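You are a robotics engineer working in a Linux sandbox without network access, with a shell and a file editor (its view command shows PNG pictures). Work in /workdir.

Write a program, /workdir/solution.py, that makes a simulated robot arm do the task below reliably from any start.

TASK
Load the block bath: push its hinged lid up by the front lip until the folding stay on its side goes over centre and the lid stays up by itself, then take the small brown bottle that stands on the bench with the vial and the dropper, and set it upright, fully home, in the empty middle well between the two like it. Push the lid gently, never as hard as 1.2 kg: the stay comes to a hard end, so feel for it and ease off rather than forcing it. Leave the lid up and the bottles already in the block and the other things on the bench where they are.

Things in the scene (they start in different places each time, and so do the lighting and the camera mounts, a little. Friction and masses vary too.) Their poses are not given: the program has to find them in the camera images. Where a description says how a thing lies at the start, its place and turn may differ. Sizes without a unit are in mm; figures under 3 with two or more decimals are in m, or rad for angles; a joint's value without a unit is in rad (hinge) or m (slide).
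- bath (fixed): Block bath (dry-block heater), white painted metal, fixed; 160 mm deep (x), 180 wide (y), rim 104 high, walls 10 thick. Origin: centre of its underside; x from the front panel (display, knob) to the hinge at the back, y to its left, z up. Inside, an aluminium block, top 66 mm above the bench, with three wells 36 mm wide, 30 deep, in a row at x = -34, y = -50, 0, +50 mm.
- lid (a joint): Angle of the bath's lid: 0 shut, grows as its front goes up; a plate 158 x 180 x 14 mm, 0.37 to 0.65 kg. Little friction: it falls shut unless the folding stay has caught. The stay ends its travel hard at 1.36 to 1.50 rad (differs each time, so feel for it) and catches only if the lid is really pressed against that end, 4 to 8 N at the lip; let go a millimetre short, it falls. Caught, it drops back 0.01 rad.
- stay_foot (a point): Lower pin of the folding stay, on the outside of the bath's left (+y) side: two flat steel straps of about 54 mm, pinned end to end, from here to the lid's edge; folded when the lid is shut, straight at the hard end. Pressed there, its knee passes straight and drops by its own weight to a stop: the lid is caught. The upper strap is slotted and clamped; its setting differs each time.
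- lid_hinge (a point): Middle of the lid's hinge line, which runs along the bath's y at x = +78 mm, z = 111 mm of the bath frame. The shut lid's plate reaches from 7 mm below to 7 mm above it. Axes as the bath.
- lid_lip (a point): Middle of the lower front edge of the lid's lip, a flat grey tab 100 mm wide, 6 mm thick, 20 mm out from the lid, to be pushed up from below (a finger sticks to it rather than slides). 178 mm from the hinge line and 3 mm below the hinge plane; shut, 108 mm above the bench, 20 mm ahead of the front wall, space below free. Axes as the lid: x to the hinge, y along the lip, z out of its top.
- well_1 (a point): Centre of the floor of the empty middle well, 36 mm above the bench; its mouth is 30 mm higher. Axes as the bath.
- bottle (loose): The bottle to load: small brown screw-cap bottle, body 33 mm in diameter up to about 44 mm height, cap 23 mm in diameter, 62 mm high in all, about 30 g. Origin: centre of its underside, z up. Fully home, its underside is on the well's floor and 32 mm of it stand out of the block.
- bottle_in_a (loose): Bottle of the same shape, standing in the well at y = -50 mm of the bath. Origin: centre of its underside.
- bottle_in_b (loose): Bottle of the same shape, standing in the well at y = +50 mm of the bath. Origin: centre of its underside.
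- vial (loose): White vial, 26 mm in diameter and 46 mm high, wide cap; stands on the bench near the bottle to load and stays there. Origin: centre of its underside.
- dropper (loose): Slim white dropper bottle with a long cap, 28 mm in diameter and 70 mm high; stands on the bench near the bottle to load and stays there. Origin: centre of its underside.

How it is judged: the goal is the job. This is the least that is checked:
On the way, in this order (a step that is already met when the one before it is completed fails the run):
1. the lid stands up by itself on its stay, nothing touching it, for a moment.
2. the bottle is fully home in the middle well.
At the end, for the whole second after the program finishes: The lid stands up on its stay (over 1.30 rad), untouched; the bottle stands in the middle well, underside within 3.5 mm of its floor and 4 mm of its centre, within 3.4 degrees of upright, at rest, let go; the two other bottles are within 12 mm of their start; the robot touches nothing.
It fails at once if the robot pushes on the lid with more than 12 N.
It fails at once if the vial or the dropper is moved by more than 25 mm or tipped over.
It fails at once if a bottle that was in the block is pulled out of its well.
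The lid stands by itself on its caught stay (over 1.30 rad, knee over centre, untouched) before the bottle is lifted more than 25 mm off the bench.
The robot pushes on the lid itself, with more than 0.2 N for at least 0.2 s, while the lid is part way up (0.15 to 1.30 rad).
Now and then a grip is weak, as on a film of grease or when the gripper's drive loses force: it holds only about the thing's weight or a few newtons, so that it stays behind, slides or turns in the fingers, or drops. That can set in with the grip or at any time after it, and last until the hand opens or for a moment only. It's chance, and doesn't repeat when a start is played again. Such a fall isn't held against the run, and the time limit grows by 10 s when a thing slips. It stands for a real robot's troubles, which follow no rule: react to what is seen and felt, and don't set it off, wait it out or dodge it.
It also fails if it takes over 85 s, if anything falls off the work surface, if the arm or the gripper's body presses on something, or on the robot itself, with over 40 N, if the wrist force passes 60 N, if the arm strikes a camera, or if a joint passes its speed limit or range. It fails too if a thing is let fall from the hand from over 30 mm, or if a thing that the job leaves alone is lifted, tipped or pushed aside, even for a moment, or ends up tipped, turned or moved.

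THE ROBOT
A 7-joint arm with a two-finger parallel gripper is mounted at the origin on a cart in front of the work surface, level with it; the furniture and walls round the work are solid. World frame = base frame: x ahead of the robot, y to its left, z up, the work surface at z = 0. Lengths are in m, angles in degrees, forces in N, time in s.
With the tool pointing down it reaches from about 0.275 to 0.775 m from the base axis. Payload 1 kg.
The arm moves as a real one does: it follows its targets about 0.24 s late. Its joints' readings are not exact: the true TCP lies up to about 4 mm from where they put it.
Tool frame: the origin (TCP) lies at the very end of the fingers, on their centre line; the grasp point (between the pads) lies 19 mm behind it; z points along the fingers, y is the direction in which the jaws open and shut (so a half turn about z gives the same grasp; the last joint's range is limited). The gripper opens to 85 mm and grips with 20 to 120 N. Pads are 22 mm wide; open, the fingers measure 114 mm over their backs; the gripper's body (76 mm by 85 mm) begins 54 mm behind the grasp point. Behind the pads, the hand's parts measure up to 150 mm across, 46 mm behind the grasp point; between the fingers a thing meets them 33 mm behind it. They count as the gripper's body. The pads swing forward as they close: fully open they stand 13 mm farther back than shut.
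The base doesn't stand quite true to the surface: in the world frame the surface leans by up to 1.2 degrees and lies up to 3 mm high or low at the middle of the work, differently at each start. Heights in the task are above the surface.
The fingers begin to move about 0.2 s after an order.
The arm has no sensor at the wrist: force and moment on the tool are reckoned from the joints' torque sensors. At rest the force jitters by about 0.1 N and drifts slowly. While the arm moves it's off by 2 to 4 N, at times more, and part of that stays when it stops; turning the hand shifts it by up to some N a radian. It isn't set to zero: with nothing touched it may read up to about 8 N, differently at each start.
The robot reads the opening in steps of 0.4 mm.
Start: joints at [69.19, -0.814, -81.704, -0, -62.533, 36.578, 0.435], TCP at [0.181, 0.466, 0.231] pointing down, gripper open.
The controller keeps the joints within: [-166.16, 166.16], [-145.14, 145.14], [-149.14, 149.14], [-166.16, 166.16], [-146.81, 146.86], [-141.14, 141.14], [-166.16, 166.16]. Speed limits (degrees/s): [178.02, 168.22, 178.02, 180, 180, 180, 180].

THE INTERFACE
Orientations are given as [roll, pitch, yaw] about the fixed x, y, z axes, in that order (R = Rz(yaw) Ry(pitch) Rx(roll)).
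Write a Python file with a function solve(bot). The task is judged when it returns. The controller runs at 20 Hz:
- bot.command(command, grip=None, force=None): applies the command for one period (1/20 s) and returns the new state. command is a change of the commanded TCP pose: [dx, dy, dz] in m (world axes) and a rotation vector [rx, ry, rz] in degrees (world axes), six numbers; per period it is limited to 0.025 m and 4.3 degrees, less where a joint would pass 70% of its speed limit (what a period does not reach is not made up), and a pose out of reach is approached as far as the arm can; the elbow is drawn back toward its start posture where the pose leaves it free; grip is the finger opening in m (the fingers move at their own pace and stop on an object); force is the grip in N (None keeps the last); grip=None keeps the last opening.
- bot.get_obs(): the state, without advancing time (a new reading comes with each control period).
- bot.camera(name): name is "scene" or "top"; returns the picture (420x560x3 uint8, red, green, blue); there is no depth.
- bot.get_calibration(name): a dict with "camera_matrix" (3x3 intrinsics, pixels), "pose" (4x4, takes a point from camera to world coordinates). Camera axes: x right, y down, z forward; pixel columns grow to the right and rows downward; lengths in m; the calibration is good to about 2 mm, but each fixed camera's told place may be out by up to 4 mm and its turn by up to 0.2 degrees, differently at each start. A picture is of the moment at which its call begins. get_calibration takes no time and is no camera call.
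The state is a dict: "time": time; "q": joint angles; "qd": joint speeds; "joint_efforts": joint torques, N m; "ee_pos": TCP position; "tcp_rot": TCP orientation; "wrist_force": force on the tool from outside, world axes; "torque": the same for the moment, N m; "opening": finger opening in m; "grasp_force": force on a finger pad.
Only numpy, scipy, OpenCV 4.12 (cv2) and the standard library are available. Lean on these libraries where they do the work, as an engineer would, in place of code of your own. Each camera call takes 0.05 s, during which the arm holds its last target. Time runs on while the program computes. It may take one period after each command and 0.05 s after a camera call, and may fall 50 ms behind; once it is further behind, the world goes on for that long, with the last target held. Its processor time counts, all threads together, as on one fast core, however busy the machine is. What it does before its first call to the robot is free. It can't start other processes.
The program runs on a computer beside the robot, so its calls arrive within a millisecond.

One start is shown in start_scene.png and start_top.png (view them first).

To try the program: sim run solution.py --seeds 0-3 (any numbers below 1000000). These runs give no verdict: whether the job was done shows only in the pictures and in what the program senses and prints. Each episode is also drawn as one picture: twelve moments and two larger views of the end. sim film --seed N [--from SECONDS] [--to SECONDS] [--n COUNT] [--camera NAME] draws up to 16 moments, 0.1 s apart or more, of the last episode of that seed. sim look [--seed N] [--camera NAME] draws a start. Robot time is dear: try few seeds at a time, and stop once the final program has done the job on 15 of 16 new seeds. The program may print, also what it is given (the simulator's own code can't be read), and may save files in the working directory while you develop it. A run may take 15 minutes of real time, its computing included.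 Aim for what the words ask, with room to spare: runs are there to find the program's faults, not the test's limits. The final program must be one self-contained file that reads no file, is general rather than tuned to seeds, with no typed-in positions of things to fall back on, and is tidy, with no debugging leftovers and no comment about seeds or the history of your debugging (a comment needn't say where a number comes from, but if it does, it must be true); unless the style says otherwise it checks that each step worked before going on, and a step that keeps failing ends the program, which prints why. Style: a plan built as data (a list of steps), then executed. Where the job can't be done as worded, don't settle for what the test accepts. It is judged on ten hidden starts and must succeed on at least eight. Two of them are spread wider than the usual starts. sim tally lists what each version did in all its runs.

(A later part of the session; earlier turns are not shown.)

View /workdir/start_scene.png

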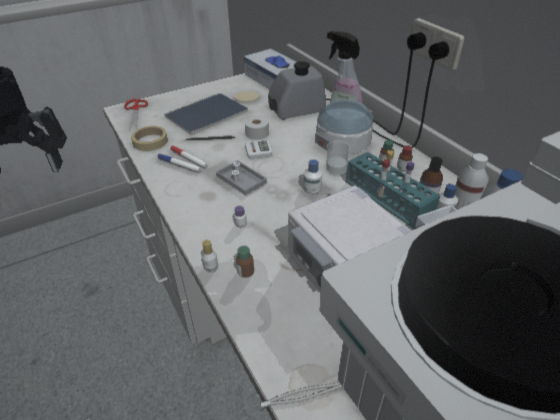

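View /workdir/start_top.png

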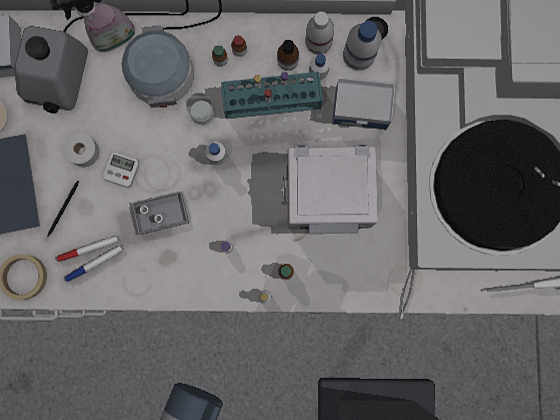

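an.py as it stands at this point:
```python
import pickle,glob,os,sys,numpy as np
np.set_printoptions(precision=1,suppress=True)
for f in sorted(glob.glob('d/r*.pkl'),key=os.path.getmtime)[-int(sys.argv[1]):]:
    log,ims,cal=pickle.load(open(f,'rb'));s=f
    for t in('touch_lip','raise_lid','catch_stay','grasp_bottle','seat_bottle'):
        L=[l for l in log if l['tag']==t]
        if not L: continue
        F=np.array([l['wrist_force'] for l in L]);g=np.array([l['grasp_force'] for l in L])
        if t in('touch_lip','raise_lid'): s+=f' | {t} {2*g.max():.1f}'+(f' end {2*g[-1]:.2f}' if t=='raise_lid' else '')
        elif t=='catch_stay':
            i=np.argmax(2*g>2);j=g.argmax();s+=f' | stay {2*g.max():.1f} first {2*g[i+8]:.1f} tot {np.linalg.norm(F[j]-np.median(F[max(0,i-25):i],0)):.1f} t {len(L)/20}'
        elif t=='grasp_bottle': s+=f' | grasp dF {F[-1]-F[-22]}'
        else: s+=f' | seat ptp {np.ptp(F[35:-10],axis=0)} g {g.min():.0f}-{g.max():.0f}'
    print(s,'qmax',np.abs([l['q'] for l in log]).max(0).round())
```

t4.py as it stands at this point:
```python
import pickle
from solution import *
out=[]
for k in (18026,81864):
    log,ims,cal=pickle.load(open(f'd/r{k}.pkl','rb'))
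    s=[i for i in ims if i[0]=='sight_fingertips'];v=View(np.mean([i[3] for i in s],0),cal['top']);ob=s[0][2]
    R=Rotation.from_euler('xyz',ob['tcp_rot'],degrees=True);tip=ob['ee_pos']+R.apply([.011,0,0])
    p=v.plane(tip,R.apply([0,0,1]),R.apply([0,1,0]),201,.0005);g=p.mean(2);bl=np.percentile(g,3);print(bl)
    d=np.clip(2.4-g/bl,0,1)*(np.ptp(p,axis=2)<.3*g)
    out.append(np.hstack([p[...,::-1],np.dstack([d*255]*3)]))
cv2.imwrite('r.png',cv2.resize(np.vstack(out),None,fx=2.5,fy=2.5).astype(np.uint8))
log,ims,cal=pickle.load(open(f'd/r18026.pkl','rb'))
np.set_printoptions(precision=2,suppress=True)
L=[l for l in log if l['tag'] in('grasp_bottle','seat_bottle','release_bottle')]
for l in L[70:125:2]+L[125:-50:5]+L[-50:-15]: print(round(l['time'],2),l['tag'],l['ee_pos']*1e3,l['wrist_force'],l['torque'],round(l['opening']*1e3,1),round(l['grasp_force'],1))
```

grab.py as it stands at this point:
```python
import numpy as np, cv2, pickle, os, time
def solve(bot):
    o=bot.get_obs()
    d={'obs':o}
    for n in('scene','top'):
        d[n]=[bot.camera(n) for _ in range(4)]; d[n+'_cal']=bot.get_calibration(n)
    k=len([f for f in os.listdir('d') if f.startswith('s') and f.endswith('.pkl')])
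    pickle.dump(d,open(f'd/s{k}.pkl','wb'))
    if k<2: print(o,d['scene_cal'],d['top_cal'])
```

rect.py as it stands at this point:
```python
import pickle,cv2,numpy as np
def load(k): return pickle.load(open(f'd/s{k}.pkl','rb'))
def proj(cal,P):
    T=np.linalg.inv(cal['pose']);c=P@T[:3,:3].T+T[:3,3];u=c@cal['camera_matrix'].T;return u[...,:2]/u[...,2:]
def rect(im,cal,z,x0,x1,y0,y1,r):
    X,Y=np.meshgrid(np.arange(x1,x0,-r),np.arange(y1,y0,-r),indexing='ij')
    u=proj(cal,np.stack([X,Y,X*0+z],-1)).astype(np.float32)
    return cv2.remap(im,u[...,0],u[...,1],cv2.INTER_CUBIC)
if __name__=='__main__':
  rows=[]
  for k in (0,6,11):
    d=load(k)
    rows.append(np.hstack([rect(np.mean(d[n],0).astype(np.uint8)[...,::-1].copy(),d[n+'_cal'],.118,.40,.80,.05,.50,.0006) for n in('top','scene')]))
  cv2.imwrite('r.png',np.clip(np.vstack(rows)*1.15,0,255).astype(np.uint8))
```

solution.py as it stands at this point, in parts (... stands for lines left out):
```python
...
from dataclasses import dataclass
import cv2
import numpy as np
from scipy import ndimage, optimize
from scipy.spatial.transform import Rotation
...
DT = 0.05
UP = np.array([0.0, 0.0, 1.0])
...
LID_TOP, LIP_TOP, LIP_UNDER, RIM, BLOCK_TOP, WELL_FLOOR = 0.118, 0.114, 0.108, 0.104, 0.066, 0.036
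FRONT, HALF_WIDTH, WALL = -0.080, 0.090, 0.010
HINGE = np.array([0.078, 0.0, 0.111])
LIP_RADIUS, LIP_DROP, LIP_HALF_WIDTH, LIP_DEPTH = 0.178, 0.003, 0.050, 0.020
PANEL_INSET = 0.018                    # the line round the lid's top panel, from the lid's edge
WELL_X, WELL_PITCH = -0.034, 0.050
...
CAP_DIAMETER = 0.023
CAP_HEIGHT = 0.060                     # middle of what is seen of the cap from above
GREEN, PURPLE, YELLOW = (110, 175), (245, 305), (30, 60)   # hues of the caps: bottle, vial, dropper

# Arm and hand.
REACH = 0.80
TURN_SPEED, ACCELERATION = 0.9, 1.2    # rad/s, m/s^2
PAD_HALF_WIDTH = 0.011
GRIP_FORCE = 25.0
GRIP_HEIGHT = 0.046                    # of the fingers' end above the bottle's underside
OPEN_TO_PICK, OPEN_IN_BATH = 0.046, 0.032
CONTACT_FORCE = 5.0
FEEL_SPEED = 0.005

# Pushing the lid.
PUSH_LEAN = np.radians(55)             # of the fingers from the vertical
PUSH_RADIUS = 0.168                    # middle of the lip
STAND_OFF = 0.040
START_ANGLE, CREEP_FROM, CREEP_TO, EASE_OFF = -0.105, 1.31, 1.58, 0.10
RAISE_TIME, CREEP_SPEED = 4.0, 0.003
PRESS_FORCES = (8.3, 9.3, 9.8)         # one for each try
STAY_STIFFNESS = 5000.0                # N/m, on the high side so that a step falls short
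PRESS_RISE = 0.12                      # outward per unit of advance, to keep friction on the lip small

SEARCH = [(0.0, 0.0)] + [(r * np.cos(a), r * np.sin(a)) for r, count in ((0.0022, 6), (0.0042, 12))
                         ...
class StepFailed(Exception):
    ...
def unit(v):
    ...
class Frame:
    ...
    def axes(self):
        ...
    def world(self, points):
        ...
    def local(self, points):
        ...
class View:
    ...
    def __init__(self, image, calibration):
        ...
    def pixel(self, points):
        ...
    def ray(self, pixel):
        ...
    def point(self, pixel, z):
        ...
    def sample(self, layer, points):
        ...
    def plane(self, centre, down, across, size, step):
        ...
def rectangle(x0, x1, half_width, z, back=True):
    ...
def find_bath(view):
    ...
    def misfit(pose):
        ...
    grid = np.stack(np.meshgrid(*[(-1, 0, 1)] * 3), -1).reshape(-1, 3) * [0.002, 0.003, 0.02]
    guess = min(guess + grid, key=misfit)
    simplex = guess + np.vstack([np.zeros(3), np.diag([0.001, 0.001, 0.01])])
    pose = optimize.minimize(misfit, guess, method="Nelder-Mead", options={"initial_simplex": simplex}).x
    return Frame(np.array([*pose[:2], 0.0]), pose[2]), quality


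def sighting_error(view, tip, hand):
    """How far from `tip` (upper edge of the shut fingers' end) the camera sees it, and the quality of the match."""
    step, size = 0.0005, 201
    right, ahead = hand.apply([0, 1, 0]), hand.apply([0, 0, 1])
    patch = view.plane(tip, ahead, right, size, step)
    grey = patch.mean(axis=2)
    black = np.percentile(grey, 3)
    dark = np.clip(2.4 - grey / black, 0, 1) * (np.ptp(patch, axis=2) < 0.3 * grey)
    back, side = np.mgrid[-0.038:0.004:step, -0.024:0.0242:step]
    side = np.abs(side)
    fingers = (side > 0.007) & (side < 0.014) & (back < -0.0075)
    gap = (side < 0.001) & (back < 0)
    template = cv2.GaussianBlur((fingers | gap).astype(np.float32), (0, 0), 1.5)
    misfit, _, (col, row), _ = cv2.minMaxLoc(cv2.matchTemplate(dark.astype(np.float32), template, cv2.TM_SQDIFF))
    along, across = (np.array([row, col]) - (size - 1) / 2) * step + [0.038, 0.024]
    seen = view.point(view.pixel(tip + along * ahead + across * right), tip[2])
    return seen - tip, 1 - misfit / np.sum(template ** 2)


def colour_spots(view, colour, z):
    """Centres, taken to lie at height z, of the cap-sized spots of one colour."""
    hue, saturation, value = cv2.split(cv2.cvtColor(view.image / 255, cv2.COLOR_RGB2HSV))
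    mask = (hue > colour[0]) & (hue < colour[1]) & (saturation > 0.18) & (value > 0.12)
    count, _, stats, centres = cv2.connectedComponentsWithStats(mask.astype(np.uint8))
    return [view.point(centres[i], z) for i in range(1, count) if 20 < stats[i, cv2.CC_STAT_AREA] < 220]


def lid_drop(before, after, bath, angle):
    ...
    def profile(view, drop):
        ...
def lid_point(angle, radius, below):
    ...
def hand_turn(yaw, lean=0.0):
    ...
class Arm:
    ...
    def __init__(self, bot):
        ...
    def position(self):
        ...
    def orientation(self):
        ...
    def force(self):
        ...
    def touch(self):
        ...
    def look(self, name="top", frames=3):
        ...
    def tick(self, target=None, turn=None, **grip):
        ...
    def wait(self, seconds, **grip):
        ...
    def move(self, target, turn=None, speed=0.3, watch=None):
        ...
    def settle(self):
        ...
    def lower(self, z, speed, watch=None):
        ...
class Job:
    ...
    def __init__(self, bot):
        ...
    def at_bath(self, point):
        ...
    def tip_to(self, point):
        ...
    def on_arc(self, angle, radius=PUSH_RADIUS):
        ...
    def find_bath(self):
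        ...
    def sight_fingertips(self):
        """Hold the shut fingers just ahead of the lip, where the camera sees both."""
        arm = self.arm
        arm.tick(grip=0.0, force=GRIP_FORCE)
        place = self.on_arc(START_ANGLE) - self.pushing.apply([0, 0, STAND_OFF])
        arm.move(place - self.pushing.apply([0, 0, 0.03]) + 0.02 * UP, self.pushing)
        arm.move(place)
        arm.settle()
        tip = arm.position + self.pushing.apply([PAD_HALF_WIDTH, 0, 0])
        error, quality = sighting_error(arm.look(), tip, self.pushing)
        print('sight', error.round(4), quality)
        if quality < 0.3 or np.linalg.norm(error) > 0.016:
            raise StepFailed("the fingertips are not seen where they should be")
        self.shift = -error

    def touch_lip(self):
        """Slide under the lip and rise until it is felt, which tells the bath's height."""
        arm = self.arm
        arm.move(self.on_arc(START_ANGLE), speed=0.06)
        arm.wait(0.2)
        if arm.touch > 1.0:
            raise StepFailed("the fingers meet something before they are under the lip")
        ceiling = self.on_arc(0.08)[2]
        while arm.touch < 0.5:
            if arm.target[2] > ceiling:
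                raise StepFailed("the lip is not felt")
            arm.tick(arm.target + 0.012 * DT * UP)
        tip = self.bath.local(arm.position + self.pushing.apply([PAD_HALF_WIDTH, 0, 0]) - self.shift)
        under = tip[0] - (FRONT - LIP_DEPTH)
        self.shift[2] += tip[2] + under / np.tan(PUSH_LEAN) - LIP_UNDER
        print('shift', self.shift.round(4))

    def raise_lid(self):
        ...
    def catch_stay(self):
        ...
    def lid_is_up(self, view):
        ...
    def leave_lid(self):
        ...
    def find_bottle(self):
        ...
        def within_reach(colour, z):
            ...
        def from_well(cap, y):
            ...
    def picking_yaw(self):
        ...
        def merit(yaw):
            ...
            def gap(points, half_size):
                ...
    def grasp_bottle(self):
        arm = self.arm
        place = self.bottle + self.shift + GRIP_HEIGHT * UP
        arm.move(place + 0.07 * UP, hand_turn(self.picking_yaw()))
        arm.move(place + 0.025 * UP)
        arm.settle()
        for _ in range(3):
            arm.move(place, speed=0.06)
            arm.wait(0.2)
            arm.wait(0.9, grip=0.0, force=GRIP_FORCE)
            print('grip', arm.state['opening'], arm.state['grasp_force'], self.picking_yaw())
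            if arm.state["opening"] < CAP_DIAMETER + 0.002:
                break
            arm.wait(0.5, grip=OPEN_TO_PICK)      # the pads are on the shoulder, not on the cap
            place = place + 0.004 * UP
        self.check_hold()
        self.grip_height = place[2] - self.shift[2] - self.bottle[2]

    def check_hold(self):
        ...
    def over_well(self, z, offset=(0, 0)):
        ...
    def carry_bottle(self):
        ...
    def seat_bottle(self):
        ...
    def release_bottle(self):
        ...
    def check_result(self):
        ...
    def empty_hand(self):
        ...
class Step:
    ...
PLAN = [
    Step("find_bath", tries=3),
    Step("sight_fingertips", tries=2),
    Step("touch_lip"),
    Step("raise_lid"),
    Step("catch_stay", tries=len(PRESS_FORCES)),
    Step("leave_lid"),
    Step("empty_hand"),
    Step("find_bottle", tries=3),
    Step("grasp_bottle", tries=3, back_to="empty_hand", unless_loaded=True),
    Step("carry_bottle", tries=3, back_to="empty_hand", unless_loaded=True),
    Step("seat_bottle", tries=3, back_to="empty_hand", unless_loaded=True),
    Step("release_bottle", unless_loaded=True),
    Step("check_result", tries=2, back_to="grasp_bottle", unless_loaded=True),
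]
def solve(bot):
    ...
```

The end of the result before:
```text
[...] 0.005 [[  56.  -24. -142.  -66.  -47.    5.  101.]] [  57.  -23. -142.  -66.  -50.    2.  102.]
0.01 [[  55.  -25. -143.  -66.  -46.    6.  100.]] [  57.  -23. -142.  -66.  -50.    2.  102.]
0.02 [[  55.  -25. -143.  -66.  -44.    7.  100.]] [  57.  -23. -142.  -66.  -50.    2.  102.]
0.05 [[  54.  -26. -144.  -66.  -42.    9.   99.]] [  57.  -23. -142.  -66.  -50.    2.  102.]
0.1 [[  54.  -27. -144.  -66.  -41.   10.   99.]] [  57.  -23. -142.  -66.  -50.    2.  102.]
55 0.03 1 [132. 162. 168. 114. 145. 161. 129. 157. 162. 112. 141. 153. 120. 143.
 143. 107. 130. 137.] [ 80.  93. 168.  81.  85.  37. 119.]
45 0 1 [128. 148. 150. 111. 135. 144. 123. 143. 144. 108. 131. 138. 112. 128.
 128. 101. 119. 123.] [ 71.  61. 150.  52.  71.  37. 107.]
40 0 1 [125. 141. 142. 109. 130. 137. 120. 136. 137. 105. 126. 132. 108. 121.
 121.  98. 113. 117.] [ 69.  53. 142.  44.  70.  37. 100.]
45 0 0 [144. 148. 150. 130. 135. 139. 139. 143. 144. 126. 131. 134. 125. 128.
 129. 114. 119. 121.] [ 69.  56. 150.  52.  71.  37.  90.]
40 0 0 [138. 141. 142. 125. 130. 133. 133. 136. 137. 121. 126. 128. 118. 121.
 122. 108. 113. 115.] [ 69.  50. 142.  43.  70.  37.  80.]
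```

```bash
cd /workdir; python3 - <<'E'
s=open('solution.py').read()
def rep(a,b):
    global s
    assert a in s,a
    s=s.replace(a,b)
rep("np.radians(55)  ","np.radians(42)  ")
rep("STAND_OFF = 0.040\nSTART_ANGLE, CREEP_FROM, CREEP_TO, EASE_OFF = -0.105, 1.31, 1.58, 0.10","UNDER_LIP = (-0.090, 0.0, 0.087)       # where the fingers' end waits before it rises\nSTAND_OFF = 0.044\nCREEP_FROM, CREEP_TO, EASE_OFF = 1.31, 1.58, 0.10")
rep("self.on_arc(START_ANGLE)","self.tip_to(UNDER_LIP)")
rep("place - self.pushing.apply([0, 0, 0.03]) + 0.02 * UP","place + 0.04 * UP")
rep("ceiling = self.on_arc(0.08)[2]","ceiling = self.on_arc(0.04)[2]")
rep("np.mgrid[-0.038:0.004:step","np.mgrid[-0.026:0.004:step");rep("[0.038, 0.024]","[0.026, 0.024]")
rep("GRIP_HEIGHT = 0.046","GRIP_HEIGHT = 0.048")
rep("CAP_DIAMETER + 0.002:","CAP_DIAMETER + 0.0005:")
open('solution.py','w').write(s)
E
cat solution.py wrap.py > dev.py; sim run dev.py --seeds 8-15 | grep -v -E '^    ([a-z_]+ [0-9.]+$|drop)'; python3 an.py 8
```

```text
seed 8: ran (49.08 s, 0.47 s of it while the program computed)
  peaks (forces smoothed over 0.04 s; joint_speed as a share of its limit): {'wrist_N': 10.27, 'joint_speed': 0.21}
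  printed:
    sight [-0.0036 -0.0032 -0.    ] 0.8105564
    shift [ 0.0036  0.0032 -0.0011]
      press 7 8.4 [ 8.7 -0.6 -2.4]
    end 1.4130712697903427 0.0
    bottle [0.4817 0.4242 0.    ] 2 0.222
    grip 0.022258 25.755645005956467 0.41184591257670217
    peck (0.0, 0.0) 0.0005088428371816389
    bottle [0.5816 0.23   0.066 ] 2 0.0012
    Done: the lid is up and the bottle is in the middle well.
seed 9: ran (61.18 s, 0.53 s of it while the program computed)
  peaks (forces smoothed over 0.04 s; joint_speed as a share of its limit): {'wrist_N': 11.19, 'joint_speed': 0.31}
  printed:
    sight [ 0.0025 -0.001  -0.    ] 0.76133007
    shift [-0.0025  0.001  -0.0019]
      press 8 8.5 [ 8.7 -1.3 -2.9]
    end 1.497862925291792 0.0
    bottle [0.4453 0.3695 0.    ] 2 0.2583
    grip 0.022616999999999998 24.7770016011782 -0.8965961651843418
    peck (0.0, 0.0) 0.02724098352988011
    peck (np.float64(0.0022), np.float64(0.0)) 0.02866923908260778
    peck (np.float64(0.0011000000000000003), np.float64(0.001905255888325765)) 0.0002747043539513966
    bottle [0.6214 0.1868 0.066 ] 2 0.0004
    Done: the lid is up and the bottle is in the middle well.
seed 10: ran (52.38 s, 0.47 s of it while the program computed)
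  peaks (forces smoothed over 0.04 s; joint_speed as a share of its limit): {'wrist_N': 9.82, 'joint_speed': 0.23}
  printed:
    sight [-0.0018  0.0002  0.    ] 0.6641538
    shift [ 0.0018 -0.0002 -0.0008]
      press 8 8.48 [ 9.4  0.4 -2.4]
    end 1.4352435445058342 0.0
    bottle [0.5376 0.3895 0.    ] 2 0.2213
    grip 0.022258 26.806323106250147 0.33392880218126464
    peck (0.0, 0.0) -0.0016161792460201718
    bottle [0.6214 0.1893 0.066 ] 2 0.0009
    Done: the lid is up and the bottle is in the middle well.
seed 11: ran (49.24 s, 0.49 s of it while the program computed)
  peaks (forces smoothed over 0.04 s; joint_speed as a share of its limit): {'wrist_N': 9.36, 'joint_speed': 0.26}
  printed:
    sight [-0.0072 -0.0019 -0.    ] 0.8332348
    shift [ 0.0072  0.0019 -0.0028]
      press 7 8.34 [ 7.4  0.3 -0.3]
    end 1.4104980854273306 0.0
    bottle [0.4677 0.2832 0.    ] 2 0.128
    grip 0.021899 24.641119837760925 -0.2435360480877995
    peck (0.0, 0.0) 0.002291393639809444
    bottle [0.5637 0.2097 0.066 ] 2 0.0006
    Done: the lid is up and the bottle is in the middle well.
seed 12: ran (51.59 s, 0.49 s of it while the program computed)
  peaks (forces smoothed over 0.04 s; joint_speed as a share of its limit): {'wrist_N': 10.85, 'joint_speed': 0.26}
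  printed:
    sight [-0.0029  0.0014 -0.    ] 0.7681365
    shift [ 0.0029 -0.0014 -0.0012]
      press 8 8.44 [ 8.4 -1.3 -2.7]
    end 1.442457540257893 0.0
    bottle [0.4948 0.3798 0.    ] 2 0.1674
    grip 0.022258 25.35787135362625 -0.4448773249790283
    peck (0.0, 0.0) 0.0034100583657266648
    bottle [0.5752 0.2368 0.066 ] 2 0.0016
    Done: the lid is up and the bottle is in the middle well.
seed 13: ran (7.07 s, 0.32 s of it while the program computed)
  peaks (forces smoothed over 0.04 s; joint_speed as a share of its limit): {'wrist_N': 0.95, 'joint_speed': 0.25}
  printed:
    sight [0.0123 0.0073 0.    ] 0.2496289
    sight_fingertips failed: the fingertips are not seen where they should be
    sight [ 0.0122  0.0068 -0.    ] 0.26274717
    sight_fingertips failed: the fingertips are not seen where they should be
    Giving up.
seed 14: ran (48.1 s, 0.5 s of it while the program computed)
  peaks (forces smoothed over 0.04 s; joint_speed as a share of its limit): {'wrist_N': 10.94, 'joint_speed': 0.18}
  printed:
    sight [-0.0036  0.0021 -0.    ] 0.75007826
    shift [ 0.0036 -0.0021 -0.0005]
      press 7 8.62 [ 8.2  0.2 -3.1]
    end 1.3852565322160089 0.0
    bottle [0.55   0.4211 0.    ] 2 0.2383
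    grip 0.021899 25.117017030715942 0.2708132605322119
    peck (0.0, 0.0) 0.003202097538922255
    bottle [0.6084 0.1943 0.066 ] 2 0.0008
    Done: the lid is up and the bottle is in the middle well.
seed 15: stopped at 3.62 s: the arm or the gripper's body pressed on something with over 40 N (gripper body on chem_analyser_c48) (3.62 s, 0.31 s of it while the program computed)
  peaks (forces smoothed over 0.04 s; joint_speed as a share of its limit): {'wrist_N': 42.25, 'joint_speed': 0.18}
  printed:
seed 8 drawn, picture: /workdir/pics/film_29_8.png
seed 9 drawn, picture: /workdir/pics/film_29_9.png
seed 10 drawn, picture: /workdir/pics/film_29_10.png
seed 11 drawn, picture: /workdir/pics/film_29_11.png
seed 12 drawn, picture: /workdir/pics/film_29_12.png
seed 13 drawn, picture: /workdir/pics/film_29_13.png
seed 14 drawn, picture: /workdir/pics/film_29_14.png
seed 15 drawn, picture: /workdir/pics/film_29_15.png
8 run
d/r32136.pkl | touch_lip 1.6 | raise_lid 1.8 end 0.53 | stay 8.3 first 4.1 tot 8.2 t 12.85 | grasp dF [-0.  -1.8  4.8] | seat ptp [4.4 2.4 2.1] g 25-26 qmax [ 69.  36. 142.  72.  65.  44. 107.]
d/r54274.pkl | touch_lip 2.1 | raise_lid 3.4 end 0.72 | stay 8.4 first 3.9 tot 7.3 t 9.8 | grasp dF [-0.7 -0.1  4.9] | seat ptp [2.4 2.5 2.6] g 24-25 qmax [ 69.  23. 123.  47.  64.  40.  90.]
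d/r61123.pkl | touch_lip 1.7 | raise_lid 2.2 end 0.57 | stay 8.5 first 4.0 tot 9.8 t 11.5 | grasp dF [-1.1  1.   8.1] | seat ptp [3.4 3.6 3.9] g 26-26 qmax [ 69.  33. 122.  46.  64.  46.  80.]
d/r29932.pkl | touch_lip 2.0 | raise_lid 3.0 end 0.60 | stay 8.4 first 4.1 tot 9.2 t 9.95 | grasp dF [-1.7 -1.2  9.1] | seat ptp [2.6 2.7 2.2] g 25-26 qmax [ 69.  31. 132.  41.  64.  44.  65.]
d/r43134.pkl qmax [ 69.  20. 120.  44.  63.  37.  80.]
d/r96622.pkl | touch_lip 2.0 | raise_lid 3.6 end 0.72 | stay 8.5 first 4.1 tot 9.3 t 15.0 | grasp dF [-1.6  0.1  8.9] | seat ptp [ 5.7  3.8 10.1] g 24-26 qmax [ 69.  30. 130.  35.  64.  45.  92.]
d/r11667.pkl | touch_lip 1.6 | raise_lid 4.3 end 0.73 | stay 9.7 first 3.9 tot 10.0 t 11.9 | grasp dF [-1.4 -1.8  6.7] | seat ptp [4.2 2.7 4.1] g 25-26 qmax [ 69.  27. 121.  47.  63.  42.  88.]
d/r14236.pkl | touch_lip 1.4 | raise_lid 3.6 end 0.50 | stay 8.7 first 3.9 tot 8.9 t 8.4 | grasp dF [-3.5  1.1  6.9] | seat ptp [4.2 2.5 1.7] g 25-25 qmax [ 69.  39. 131.  33.  64.  50.  49.]
```

View /workdir/pics/film_29_15.png

```bash
cd /workdir; ls -t d | head -3; cat > t4.py <<'E'
import pickle
from solution import *
log,ims,cal=pickle.load(open(f'd/r43134.pkl','rb'))
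s=[i for i in ims if i[0]=='sight_fingertips'];v=View(np.mean([i[3] for i in s[:3]],0),cal['top']);ob=s[0][2]
R=Rotation.from_euler('xyz',ob['tcp_rot'],degrees=True);tip=ob['ee_pos']+R.apply([.011,0,0])
p=v.plane(tip,R.apply([0,0,1]),R.apply([0,1,0]),201,.0005);g=p.mean(2);bl=np.percentile(g,3);print(bl)
d=np.clip(2.4-g/bl,0,1)*(np.ptp(p,axis=2)<.3*g)
a=cv2.resize(np.hstack([p[...,::-1],np.dstack([d*255]*3)]),(1120,560))
cv2.imwrite('r.png',np.vstack([a,np.hstack([ims[0][3][...,::-1],v.image[...,::-1]])]).astype(np.uint8))
log=pickle.load(open(f'd/r11667.pkl','rb'))[0]
np.set_printoptions(precision=2,suppress=True)
L=[l for l in log if l['tag']=='catch_stay'];j=np.argmax([l['grasp_force'] for l in L])
for l in L[j-14:j+8]:print(l['time'],l['ee_pos']*1e3,np.array(l['c'][:3])*1e3,l['wrist_force'],round(2*l['grasp_force'],2))
E
python3 t4.py; mkdir -p keep; sim look --seed 15 --camera top
```

View /workdir/r.png

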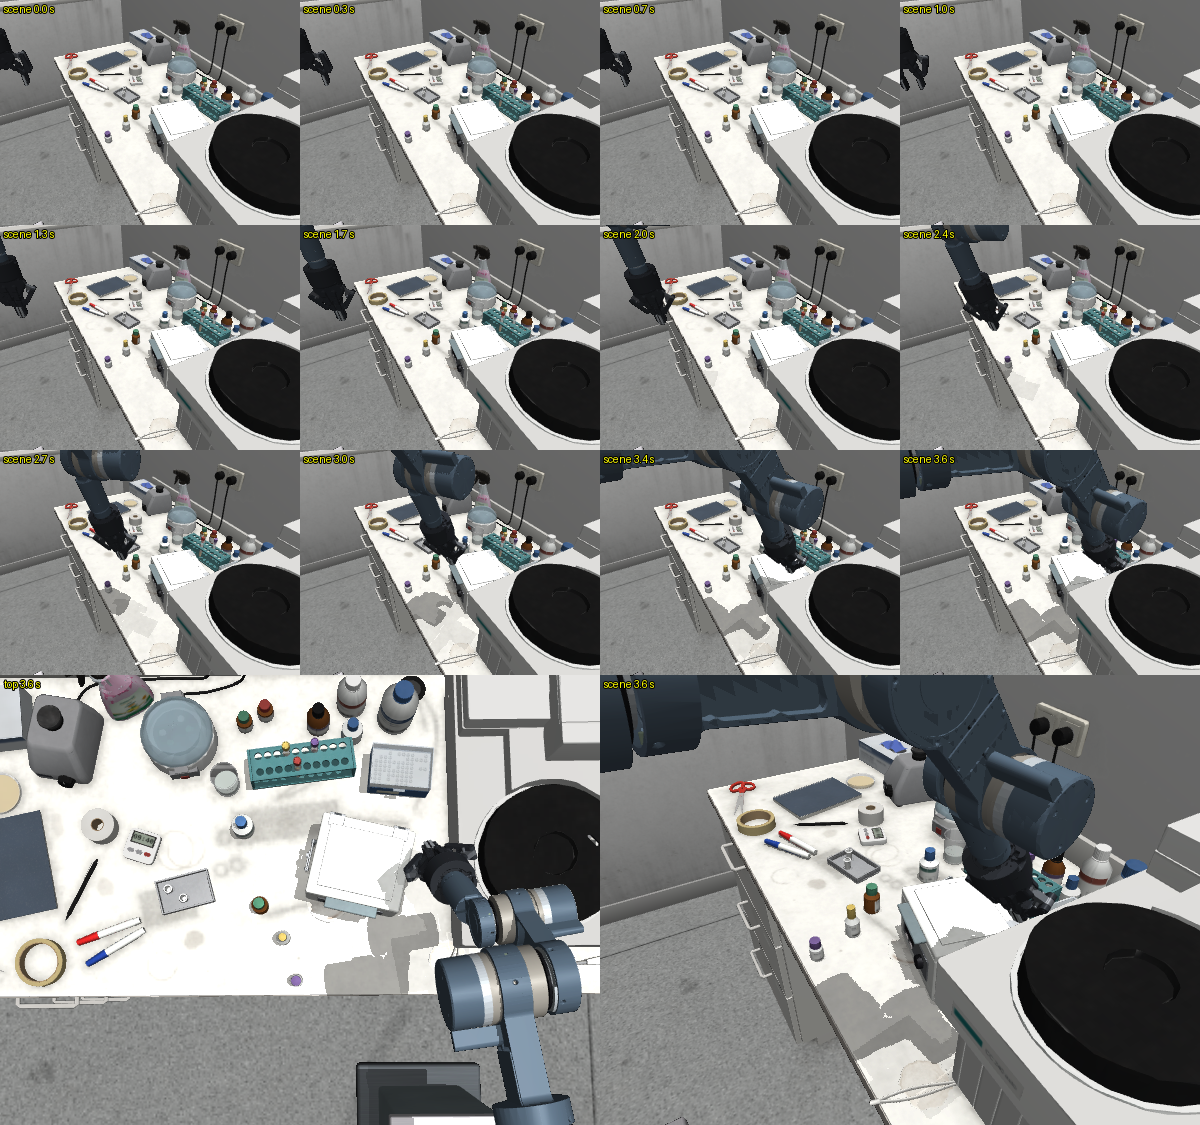

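```text
r14236.pkl
r11667.pkl
r96622.pkl
45.847225
21.325 [660.18 220.48 269.11] [0. 0. 0.] [-8.54  8.01  1.29] 8.42
21.375 [660.18 220.46 269.11] [0. 0. 0.] [-8.56  8.04  1.32] 8.44
21.525 [660.19 220.45 269.09] [-0.05  0.01 -0.01] [-8.6   7.98  1.35] 8.46
21.575 [660.2  220.46 269.1 ] [-0.16  0.03 -0.04] [-8.58  8.02  1.32] 8.46
21.625 [660.19 220.46 269.1 ] [-0.27  0.05 -0.06] [-8.58  8.05  1.31] 8.46
21.675 [660.19 220.45 269.08] [-0.37  0.07 -0.08] [-8.6   8.02  1.38] 8.46
21.725 [660.19 220.46 269.09] [-0.47  0.09 -0.1 ] [-8.59  7.99  1.41] 8.46
21.775 [660.19 220.46 269.09] [-0.56  0.1  -0.12] [-8.6   8.    1.41] 8.46
21.825 [660.19 220.46 269.1 ] [-0.65  0.12 -0.14] [-8.58  8.01  1.4 ] 8.46
21.875 [660.19 220.47 269.09] [-0.72  0.13 -0.16] [-8.59  8.04  1.35] 8.46
21.925 [660.19 220.46 269.1 ] [-0.79  0.15 -0.17] [-8.56  8.1   1.35] 8.46
21.975 [660.2  220.48 269.1 ] [-0.84  0.16 -0.18] [-8.65  8.3   1.5 ] 8.46
22.025 [660.19 220.49 269.1 ] [-0.88  0.16 -0.19] [-8.38  7.97  1.57] 8.35
22.075 [660.03 220.63 268.95] [-0.91  0.17 -0.2 ] [-8.45  5.42  4.65] 9.0
22.125 [659.66 220.82 268.75] [-0.93  0.17 -0.2 ] [-6.98  3.35  5.96] 9.68
22.175 [659.05 220.96 268.6 ] [-0.94  0.17 -0.2 ] [-4.95  3.44  6.07] 8.3
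22.225 [658.37 221.07 268.51] [-0.93  0.17 -0.2 ] [-2.35  3.77  4.18] 5.53
22.275 [657.61 221.25 268.31] [-0.91  0.17 -0.2 ] [0.31 5.17 3.27] 3.44
22.325 [656.65 221.39 268.12] [-0.88  0.16 -0.19] [-0.01  5.32  3.06] 4.03
22.375 [655.29 221.61 267.61] [-0.84  0.16 -0.18] [ 1.82  6.68 -0.94] 0.0
22.425 [653.49 221.76 266.63] [-0.79  0.15 -0.17] [ 3.09  6.7  -1.16] 0.0
22.475 [651.94 221.92 265.97] [-0.72  0.13 -0.16] [ 3.24  5.51 -1.53] 0.0
picture: /workdir/pics/look_2.png
```

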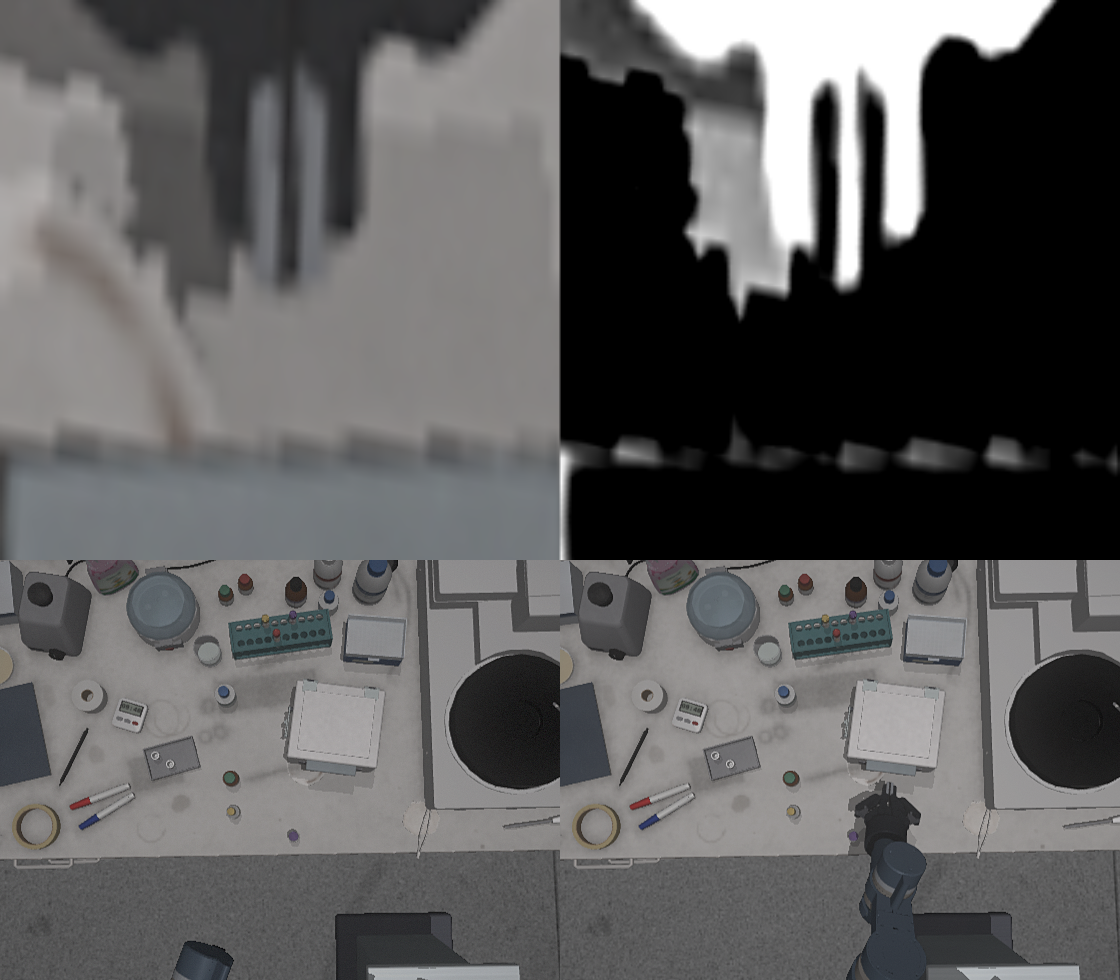

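```bash
cd /workdir; sed -i 's/range(4)/range(3)/; s/    if k<2.*//' grab.py; sim run grab.py --seeds 15 >/dev/null; sim run grab.py --seeds 100-139 | tail -1; cat > t5.py <<'E'
from solution import *
from rect import load
import glob
out=[]
for k in range(len(glob.glob('d/s*.pkl'))):
    d=load(k);v=View(np.mean(d['top'],0),d['top_cal']);f,q=find_bath(v);print(k,f.origin.round(3)[:2],np.degrees(f.yaw).round(1),round(q,2),end=' | ')
    out.append(v.plane(f.origin+[0,0,.118],-f.axes[:,0],-f.axes[:,1],210,.0014)[...,::-1])
out+=[out[0]*0]*(-len(out)%9)
cv2.imwrite('r.png',np.vstack([np.hstack(out[i:i+9]) for i in range(0,len(out),9)]).astype(np.uint8))
E
python3 t5.py
```

View /workdir/r.png

```text
40 run
0 [0.63  0.231] 7.4 0.34 | 1 [0.641 0.181] -14.1 0.39 | 2 [0.602 0.177] -0.5 0.54 | 3 [0.618 0.184] -12.5 0.37 | 4 [0.647 0.215] -8.1 0.4 | 5 [0.654 0.199] -12.7 0.38 | 6 [0.636 0.185] -5.5 0.43 | 7 [0.638 0.222] -9.2 0.34 | 8 [0.659 0.179] -10.8 0.37 | 9 [0.619 0.228] 3.6 0.36 | 10 [0.659 0.186] 3.6 0.44 | 11 [0.601 0.199] -14.0 0.42 | 12 [ 0.98  -0.057] -2.1 0.31 | 13 [0.614 0.205] -7.6 0.38 | 14 [0.618 0.188] 5.3 0.33 | 15 [0.655 0.189] -0.9 0.49 | 16 [0.647 0.209] -11.6 0.36 | 17 [0.65  0.198] -13.3 0.39 | 18 [0.642 0.236] -2.8 0.47 | 19 [0.654 0.164] -3.8 0.41 | 20 [0.641 0.194] 2.6 0.41 | 21 [0.65  0.202] -6.5 0.41 | 22 [0.63  0.215] -6.5 0.41 | 23 [0.648 0.197] -2.7 0.41 | 24 [0.609 0.174] 0.5 0.4 | 25 [0.608 0.176] -0.1 0.47 | 26 [0.635 0.173] 1.7 0.48 | 27 [0.606 0.226] -13.8 0.37 | 28 [0.642 0.204] 4.4 0.43 | 29 [0.649 0.175] -6.2 0.37 | 30 [0.609 0.223] 7.2 0.38 | 31 [0.652 0.226] -9.6 0.39 | 32 [0.658 0.215] -10.8 0.38 | 33 [0.635 0.18 ] -1.1 0.55 | 34 [0.645 0.175] -9.6 0.43 | 35 [0.651 0.165] 0.8 0.46 | 36 [0.654 0.215] 2.5 0.39 | 37 [0.646 0.172] -10.0 0.42 | 38 [0.647 0.195] -10.1 0.37 | 39 [0.639 0.195] -4.9 0.4 | 40 [0.603 0.226] 8.2 0.36 | 41 [0.62  0.178] 6.0 0.43 | 42 [0.602 0.18 ] 6.3 0.35 | 43 [0.628 0.173] -5.1 0.44 | 44 [0.66  0.202] -1.2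 0.57 | 45 [0.64  0.203] -10.8 0.37 | 46 [0.611 0.214] 5.9 0.41 | 47 [ 0.984 -0.063] -0.3 0.37 | 48 [0.659 0.191] 3.5 0.39 | 49 [0.61  0.174] -5.8 0.38 | 50 [0.635 0.212] 7.3 0.37 | 51 [0.645 0.186] -0.1 0.5 | 52 [0.627 0.199] -12.5 0.37 |
```

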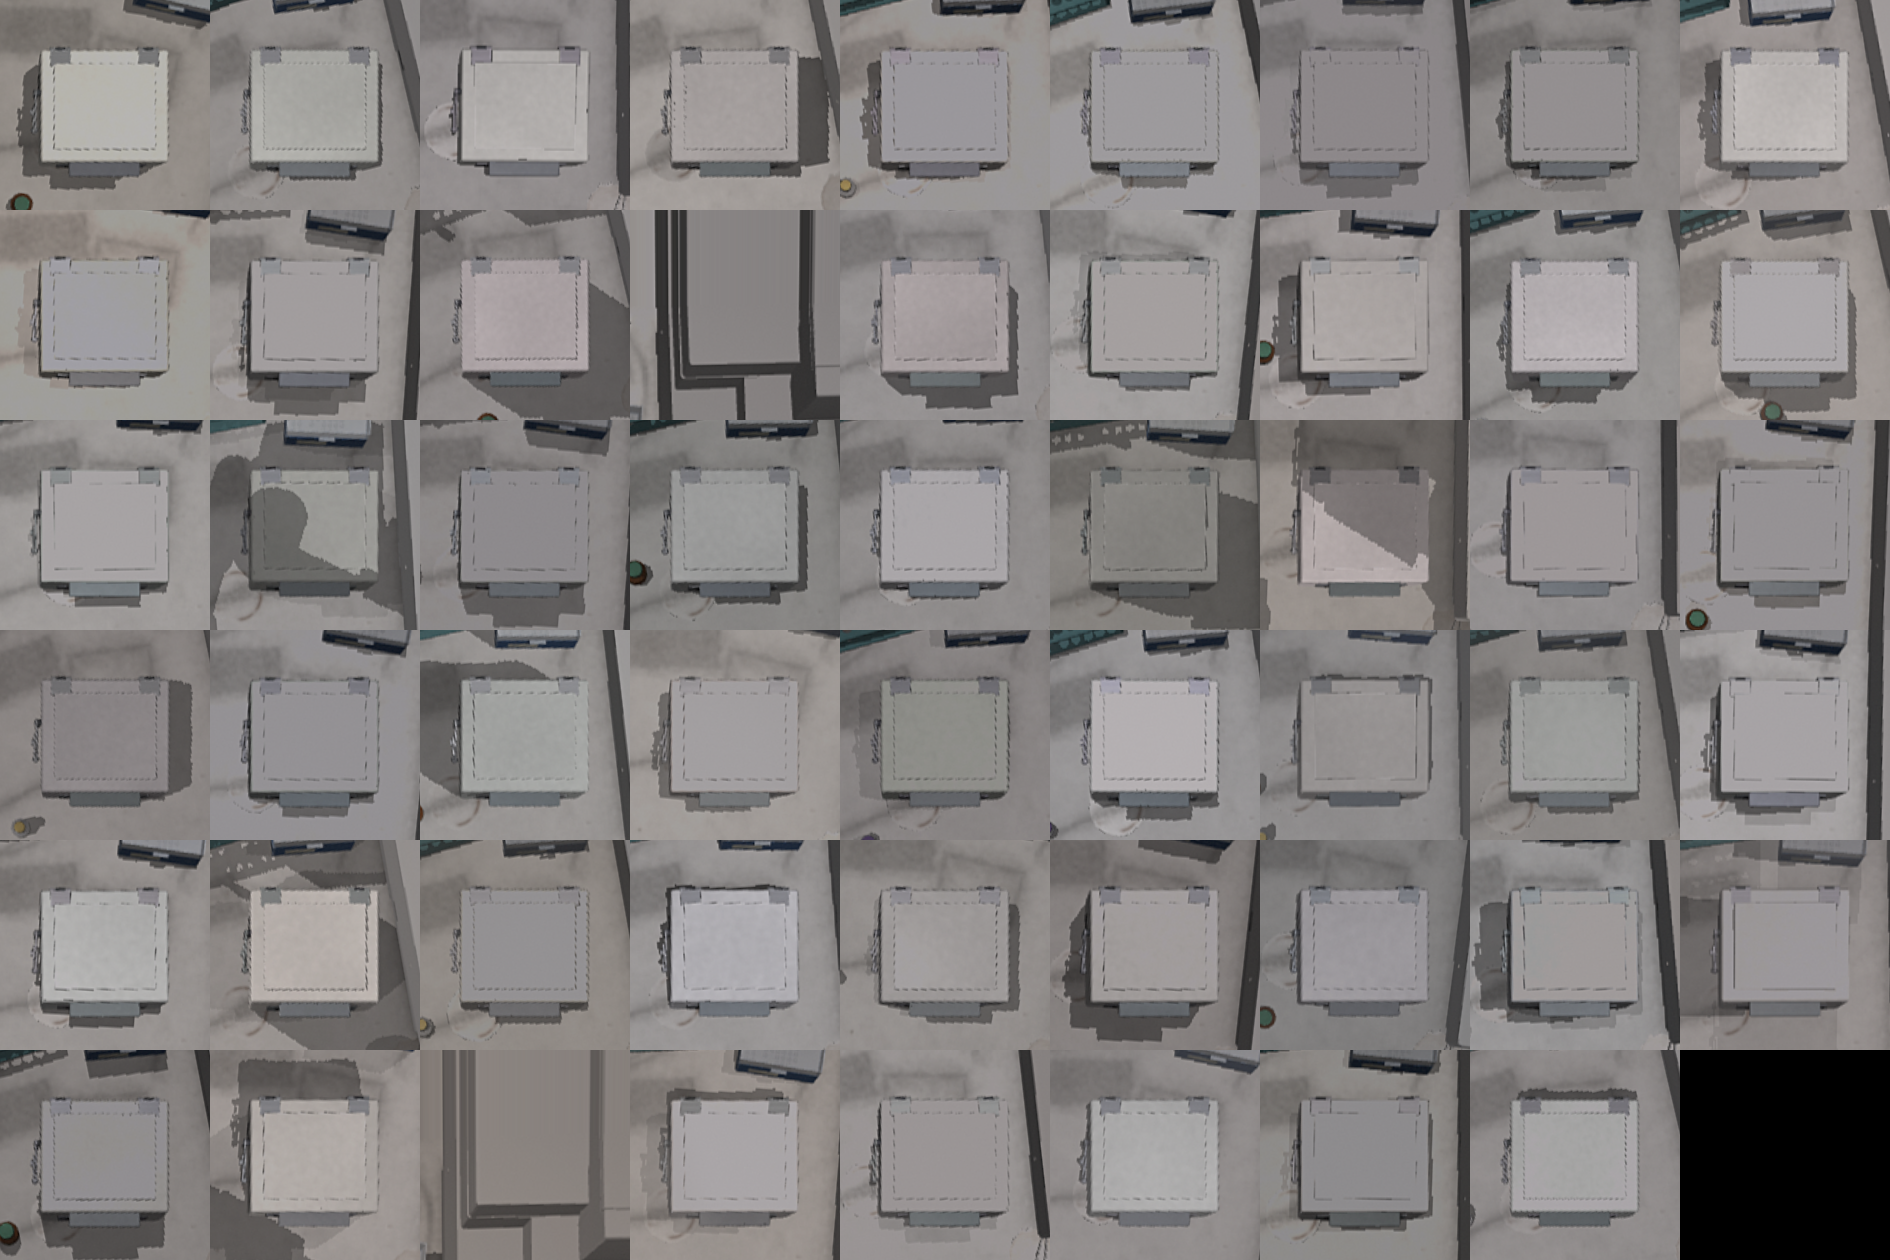

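```bash
cd /workdir; python3 - <<'E'
s=open('solution.py').read()
def rep(a,b):
    global s
    assert a in s,a
    s=s.replace(a,b)
a=s.index("    # Coarse:");b=s.index("    # Fine:")
s=s[:a]+'''    # Coarse: slide the outline over the places within reach, turn by turn. Edges must fit both ways.
    step, size, half = 0.002, 501, 55
    cells = np.rint(np.vstack([edges, panel])[:, :2] / step).astype(int) + half
    templates = np.zeros((2, 2 * half + 1, 2 * half + 1), np.float32)
    for template, weights in zip(templates, np.vstack([normals, panel_normals]).T):
        np.add.at(template, tuple(cells.T), weights / weights.sum())
    middle = view.point(np.array(view.image.shape[1::-1]) / 2, LID_TOP)
    offsets = (np.arange(half, size - half) - (size - 1) / 2) * step
    guesses = []
    for yaw in np.radians(np.arange(-36, 37, 2)):
        frame = Frame(middle, yaw)
        grey = np.log(cv2.cvtColor(view.plane(middle, *frame.axes.T[:2], size, step), cv2.COLOR_RGB2GRAY) + 5)
        along_x, along_y = (np.tanh(GAIN * np.abs(cv2.Sobel(grey, -1, *d))) for d in ((0, 1), (1, 0)))
        score = np.minimum(cv2.matchTemplate(along_x - along_y, templates[0], cv2.TM_CCORR),
                           cv2.matchTemplate(along_y - along_x, templates[1], cv2.TM_CCORR))
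        base = frame.local([0, 0, 0])
        score[np.hypot(offsets[:, None] - base[0], offsets - base[1]) > REACH] = 0
        _, best, _, (col, row) = cv2.minMaxLoc(score)
        guesses.append((best, *frame.world([offsets[row], offsets[col], 0])[:2], yaw))
        score[max(row-15,0):row+15,max(col-15,0):col+15]=0;_, best, _, (col, row) = cv2.minMaxLoc(score);guesses.append((best, *frame.world([offsets[row], offsets[col], 0])[:2], yaw))#DEV
    quality, *guess = max(guesses)
    global SECOND;SECOND=max(g[0] for g in guesses if np.hypot(g[1]-guess[0],g[2]-guess[1])>.008)#DEV

'''+s[b:]
a=s.index("def sighting_error");b=s.index("def colour_spots")
s=s[:a]+'''def sighting_error(view, tip, hand):
    """How far from `tip` (upper edge of the shut fingers' end) the camera sees it, and the quality of the match."""
    step, size = 0.0005, 201
    right, ahead = hand.apply([0, 1, 0]), hand.apply([0, 0, 1])
    brightness = np.log(view.plane(tip, ahead, right, size, step).mean(axis=2) + 5)

    # Two dark fingers, their light pads, and a dark line between the pads.
    along, across = np.mgrid[-0.032:0.006:step, -0.020:0.0202:step]
    fingers = (np.abs(across) > 0.007) & (np.abs(across) < 0.0138) & (along < -0.0075)
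    line = (np.abs(across) < 0.0012) & (along < 0)
    model = cv2.GaussianBlur(1 - (fingers | line).astype(np.float32), (0, 0), 1.5)

    score = 0
    for slope, wanted in zip(np.gradient(brightness), np.gradient(model)):
        score = score + cv2.matchTemplate(np.tanh(slope / 0.1), wanted / np.abs(wanted).sum() / 2, cv2.TM_CCORR)
    _, quality, _, (col, row) = cv2.minMaxLoc(score)
    offset = (np.array([row, col]) - (size - 1) / 2) * step - [along[0, 0], across[0, 0]]
    return view.point(view.pixel(tip + offset @ [ahead, right]), tip[2]) - tip, quality


'''+s[b:]
open('s2.py','w').write(s)
E
cat > t6.py <<'E'
import s2,solution as S,numpy as np,glob,pickle,time
from rect import load
from scipy.spatial.transform import Rotation
D=[load(k) for k in range(53)];V=[s2.View(np.mean(d['top'],0),d['top_cal']) for d in D]
for g in(4,8):
    s2.GAIN=g;r=[]
    t=time.process_time()
    for v in V:
        f,q=s2.find_bath(v);r.append((q,s2.SECOND,*f.origin[:2]))
    r=np.array(r);print(g,r.min(0).round(2),r.max(0).round(2),np.sort(r[:,0]/r[:,1])[:5].round(2),(time.process_time()-t)/53)
for f in glob.glob('d/r*.pkl'):
    log,ims,cal=pickle.load(open(f,'rb'))
    s=[i for i in ims if i[0]=='sight_fingertips'];v=s2.View(np.mean([i[3] for i in s[:3]],0),cal['top']);ob=s[0][2]
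    R=Rotation.from_euler('xyz',ob['tcp_rot'],degrees=True);tip=ob['ee_pos']+R.apply([.011,0,0])
    a,q=S.sighting_error(v,tip,R);b,q2=s2.sighting_error(v,tip,R);_,q3=s2.sighting_error(s2.View(ims[0][3],cal['top']),tip,R)
    print(f,(a[:2]*1e3).round(1),round(q,2),((b-a)[:2]*1e3).round(1),round(q2,2),'empty',round(q3,2))
for k,v in enumerate(V):
    c=[[p for p in s2.colour_spots(v,c,.06) if np.hypot(*p[:2])<.8] for c in(s2.GREEN,s2.PURPLE,s2.YELLOW)]
    if [len(x) for x in c]!=[1,1,1]:print(k,c)
    else: print(np.round([np.linalg.norm(c[0][0]-c[i][0])*1e3 for i in(1,2)]).min(),end=' ')
E
python3 t6.py
```

```text
4 [0.27 0.15 0.6  0.16] [0.54 0.31 0.66 0.24] [1.06 1.08 1.14 1.18 1.35] 0.25980532496226416
8 [0.2  0.14 0.6  0.16] [0.48 0.3  0.66 0.24] [1.05 1.12 1.19 1.21 1.22] 0.2708353390377359
d/r68427.pkl [-6.4  0.1] 0.8 [ 0.4 -0.1] 0.81 empty 0.24
d/r43134.pkl [12.4  7.8] 0.25 [-12.9  -9.3] 0.62 empty 0.13
d/r14236.pkl [-3.6  2.1] 0.75 [ 0.  -0.5] 0.67 empty 0.05
d/r18026.pkl [-4.5  2.7] 0.79 [-0.  0.] 0.79 empty 0.16
d/r32136.pkl [ 0.8 -3.5] 0.69 [-1.6  0.1] 0.62 empty 0.15
d/r11667.pkl [-2.9  1.3] 0.77 [ 0.3 -0. ] 0.79 empty 0.21
d/r61123.pkl [-1.8  0.2] 0.66 [-0.4 -0.5] 0.71 empty 0.13
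d/r74470.pkl [-0.2 -1. ] 0.83 [0. 0.] 0.79 empty 0.26
d/r54274.pkl [-7.2 -1.9] 0.83 [-0.4 -0.4] 0.74 empty 0.13
d/r81864.pkl [ 0.7 -0.6] 0.77 [ 0.8 -0.1] 0.84 empty 0.11
d/r47740.pkl [-2.9 -1.2] 0.81 [0. 0.] 0.8 empty 0.23
d/r29932.pkl [-3.6 -3.2] 0.81 [0.6 0.1] 0.83 empty 0.2
d/r5743.pkl [-1.2 -5.1] 0.74 [-0.4 -0. ] 0.75 empty 0.09
d/r96622.pkl [ 2.5 -1. ] 0.76 [-0.3 -0.1] 0.64 empty 0.17
74.0 114.0 65.0 63.0 94.0 59.0 101.0 157.0 62.0 59.0 58.0 109.0 81.0 100.0 66.0 174.0 66.0 148.0 117.0 69.0 72.0 143.0 66.0 86.0 71.0 61.0 106.0 132.0 176.0 74.0 58.0 69.0 183.0 77.0 88.0 63.0 79.0 165.0 131.0 88.0 78.0 101.0 74.0 82.0 182.0 59.0 65.0 84.0 96.0 114.0 113.0 67.0 70.0
```

```bash
cd /workdir; python3 - <<'E'
s=open('s2.py').read()
s=s.replace("GAIN *","4 *")
a=s.index("        _, best, _, (col, row) = cv2.minMaxLoc(score)\n");b=s.index("def sighting_error")
s=s[:a]+'''        for row, col in np.argwhere((score == cv2.dilate(score, np.ones((7, 7)))) & (score > 0.12)):
            guesses.append((score[row, col], *frame.world([offsets[row], offsets[col], 0])[:2], yaw))

    # Fine, from the best few: steps in brightness at the outlines, a dark line round the panel.
    grey = np.log(view.image.mean(axis=2) + 5)

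    def misfit(pose):
        frame = Frame(np.array([*pose[:2], 0.0]), pose[2])
        steps = np.subtract(*(view.sample(grey, frame.world(edges + s * normals)) for s in (-0.0012, 0.0012)))
        a, b, c = (view.sample(grey, frame.world(panel + s * panel_normals)) for s in (-0.003, 0, 0.003))
        return -np.tanh(np.abs(steps) / 0.25).mean() - np.tanh((np.minimum(a, c) - b) / 0.1).mean()

    def refine(guess):
        grid = np.stack(np.meshgrid(*[(-1, 0, 1)] * 3), -1).reshape(-1, 3) * [0.002, 0.002, 0.02]
        guess = min(guess + grid, key=misfit)
        simplex = guess + np.vstack([np.zeros(3), np.diag([0.001, 0.001, 0.01])])
        return optimize.minimize(misfit, guess, method="Nelder-Mead",
                                 options={"initial_simplex": simplex, "xatol": 3e-4, "fatol": 1e-3})

    fits = [refine(np.array(guess[1:])) for guess in sorted(guesses, reverse=True)[:8]]
    global FITS;FITS=fits#DEV
    if not fits:
        return None, 0.0
    best = min(fits, key=lambda fit: fit.fun)
    return Frame(np.array([*best.x[:2], 0.0]), best.x[2]), -best.fun


'''+s[b:]
open('s2.py','w').write(s)
E
cat > t6.py <<'E'
import s2,solution as S,numpy as np,glob,pickle,time
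from rect import load
D=[load(k) for k in range(53)];V=[s2.View(np.mean(d['top'],0),d['top_cal']) for d in D]
r=[];t=time.process_time()
for v in V:
    f,q=s2.find_bath(v);r.append((q,max([0]+[-x.fun for x in s2.FITS if np.linalg.norm(x.x[:2]-f.origin[:2])>.004]),*f.origin[:2],np.argmax([np.linalg.norm(x.x[:2]-f.origin[:2])<.002 for x in s2.FITS])))
r=np.array(r);print(r.min(0).round(2),r.max(0).round(2),np.sort(r[:,0]-r[:,1])[:5].round(2),(time.process_time()-t)/53)
print([round(1e3*np.linalg.norm(S.find_bath(v)[0].origin[:2]-x[2:4]),1) for v,x in zip(V,r)])
E
python3 t6.py | sed 's/np.float64//g'
```

```text
[0.8  0.49 0.6  0.16 0.  ] [1.18 0.79 0.66 0.24 1.  ] [0.19 0.22 0.24 0.26 0.27] 0.4103698432075472
[(0.1), (0.0), (0.1), (0.2), (1.1), (0.2), (0.2), (0.1), (0.2), (0.0), (0.2), (0.1), (439.0), (0.4), (0.3), (0.3), (0.2), (0.3), (0.1), (0.0), (1.2), (0.0), (0.1), (0.2), (0.1), (0.1), (0.2), (0.2), (1.2), (0.0), (1.2), (0.2), (0.5), (0.0), (0.2), (0.2), (0.3), (0.1), (0.2), (0.0), (0.2), (0.1), (0.0), (0.2), (0.1), (0.2), (0.0), (430.1), (0.0), (0.1), (0.0), (0.2), (0.1)]
```

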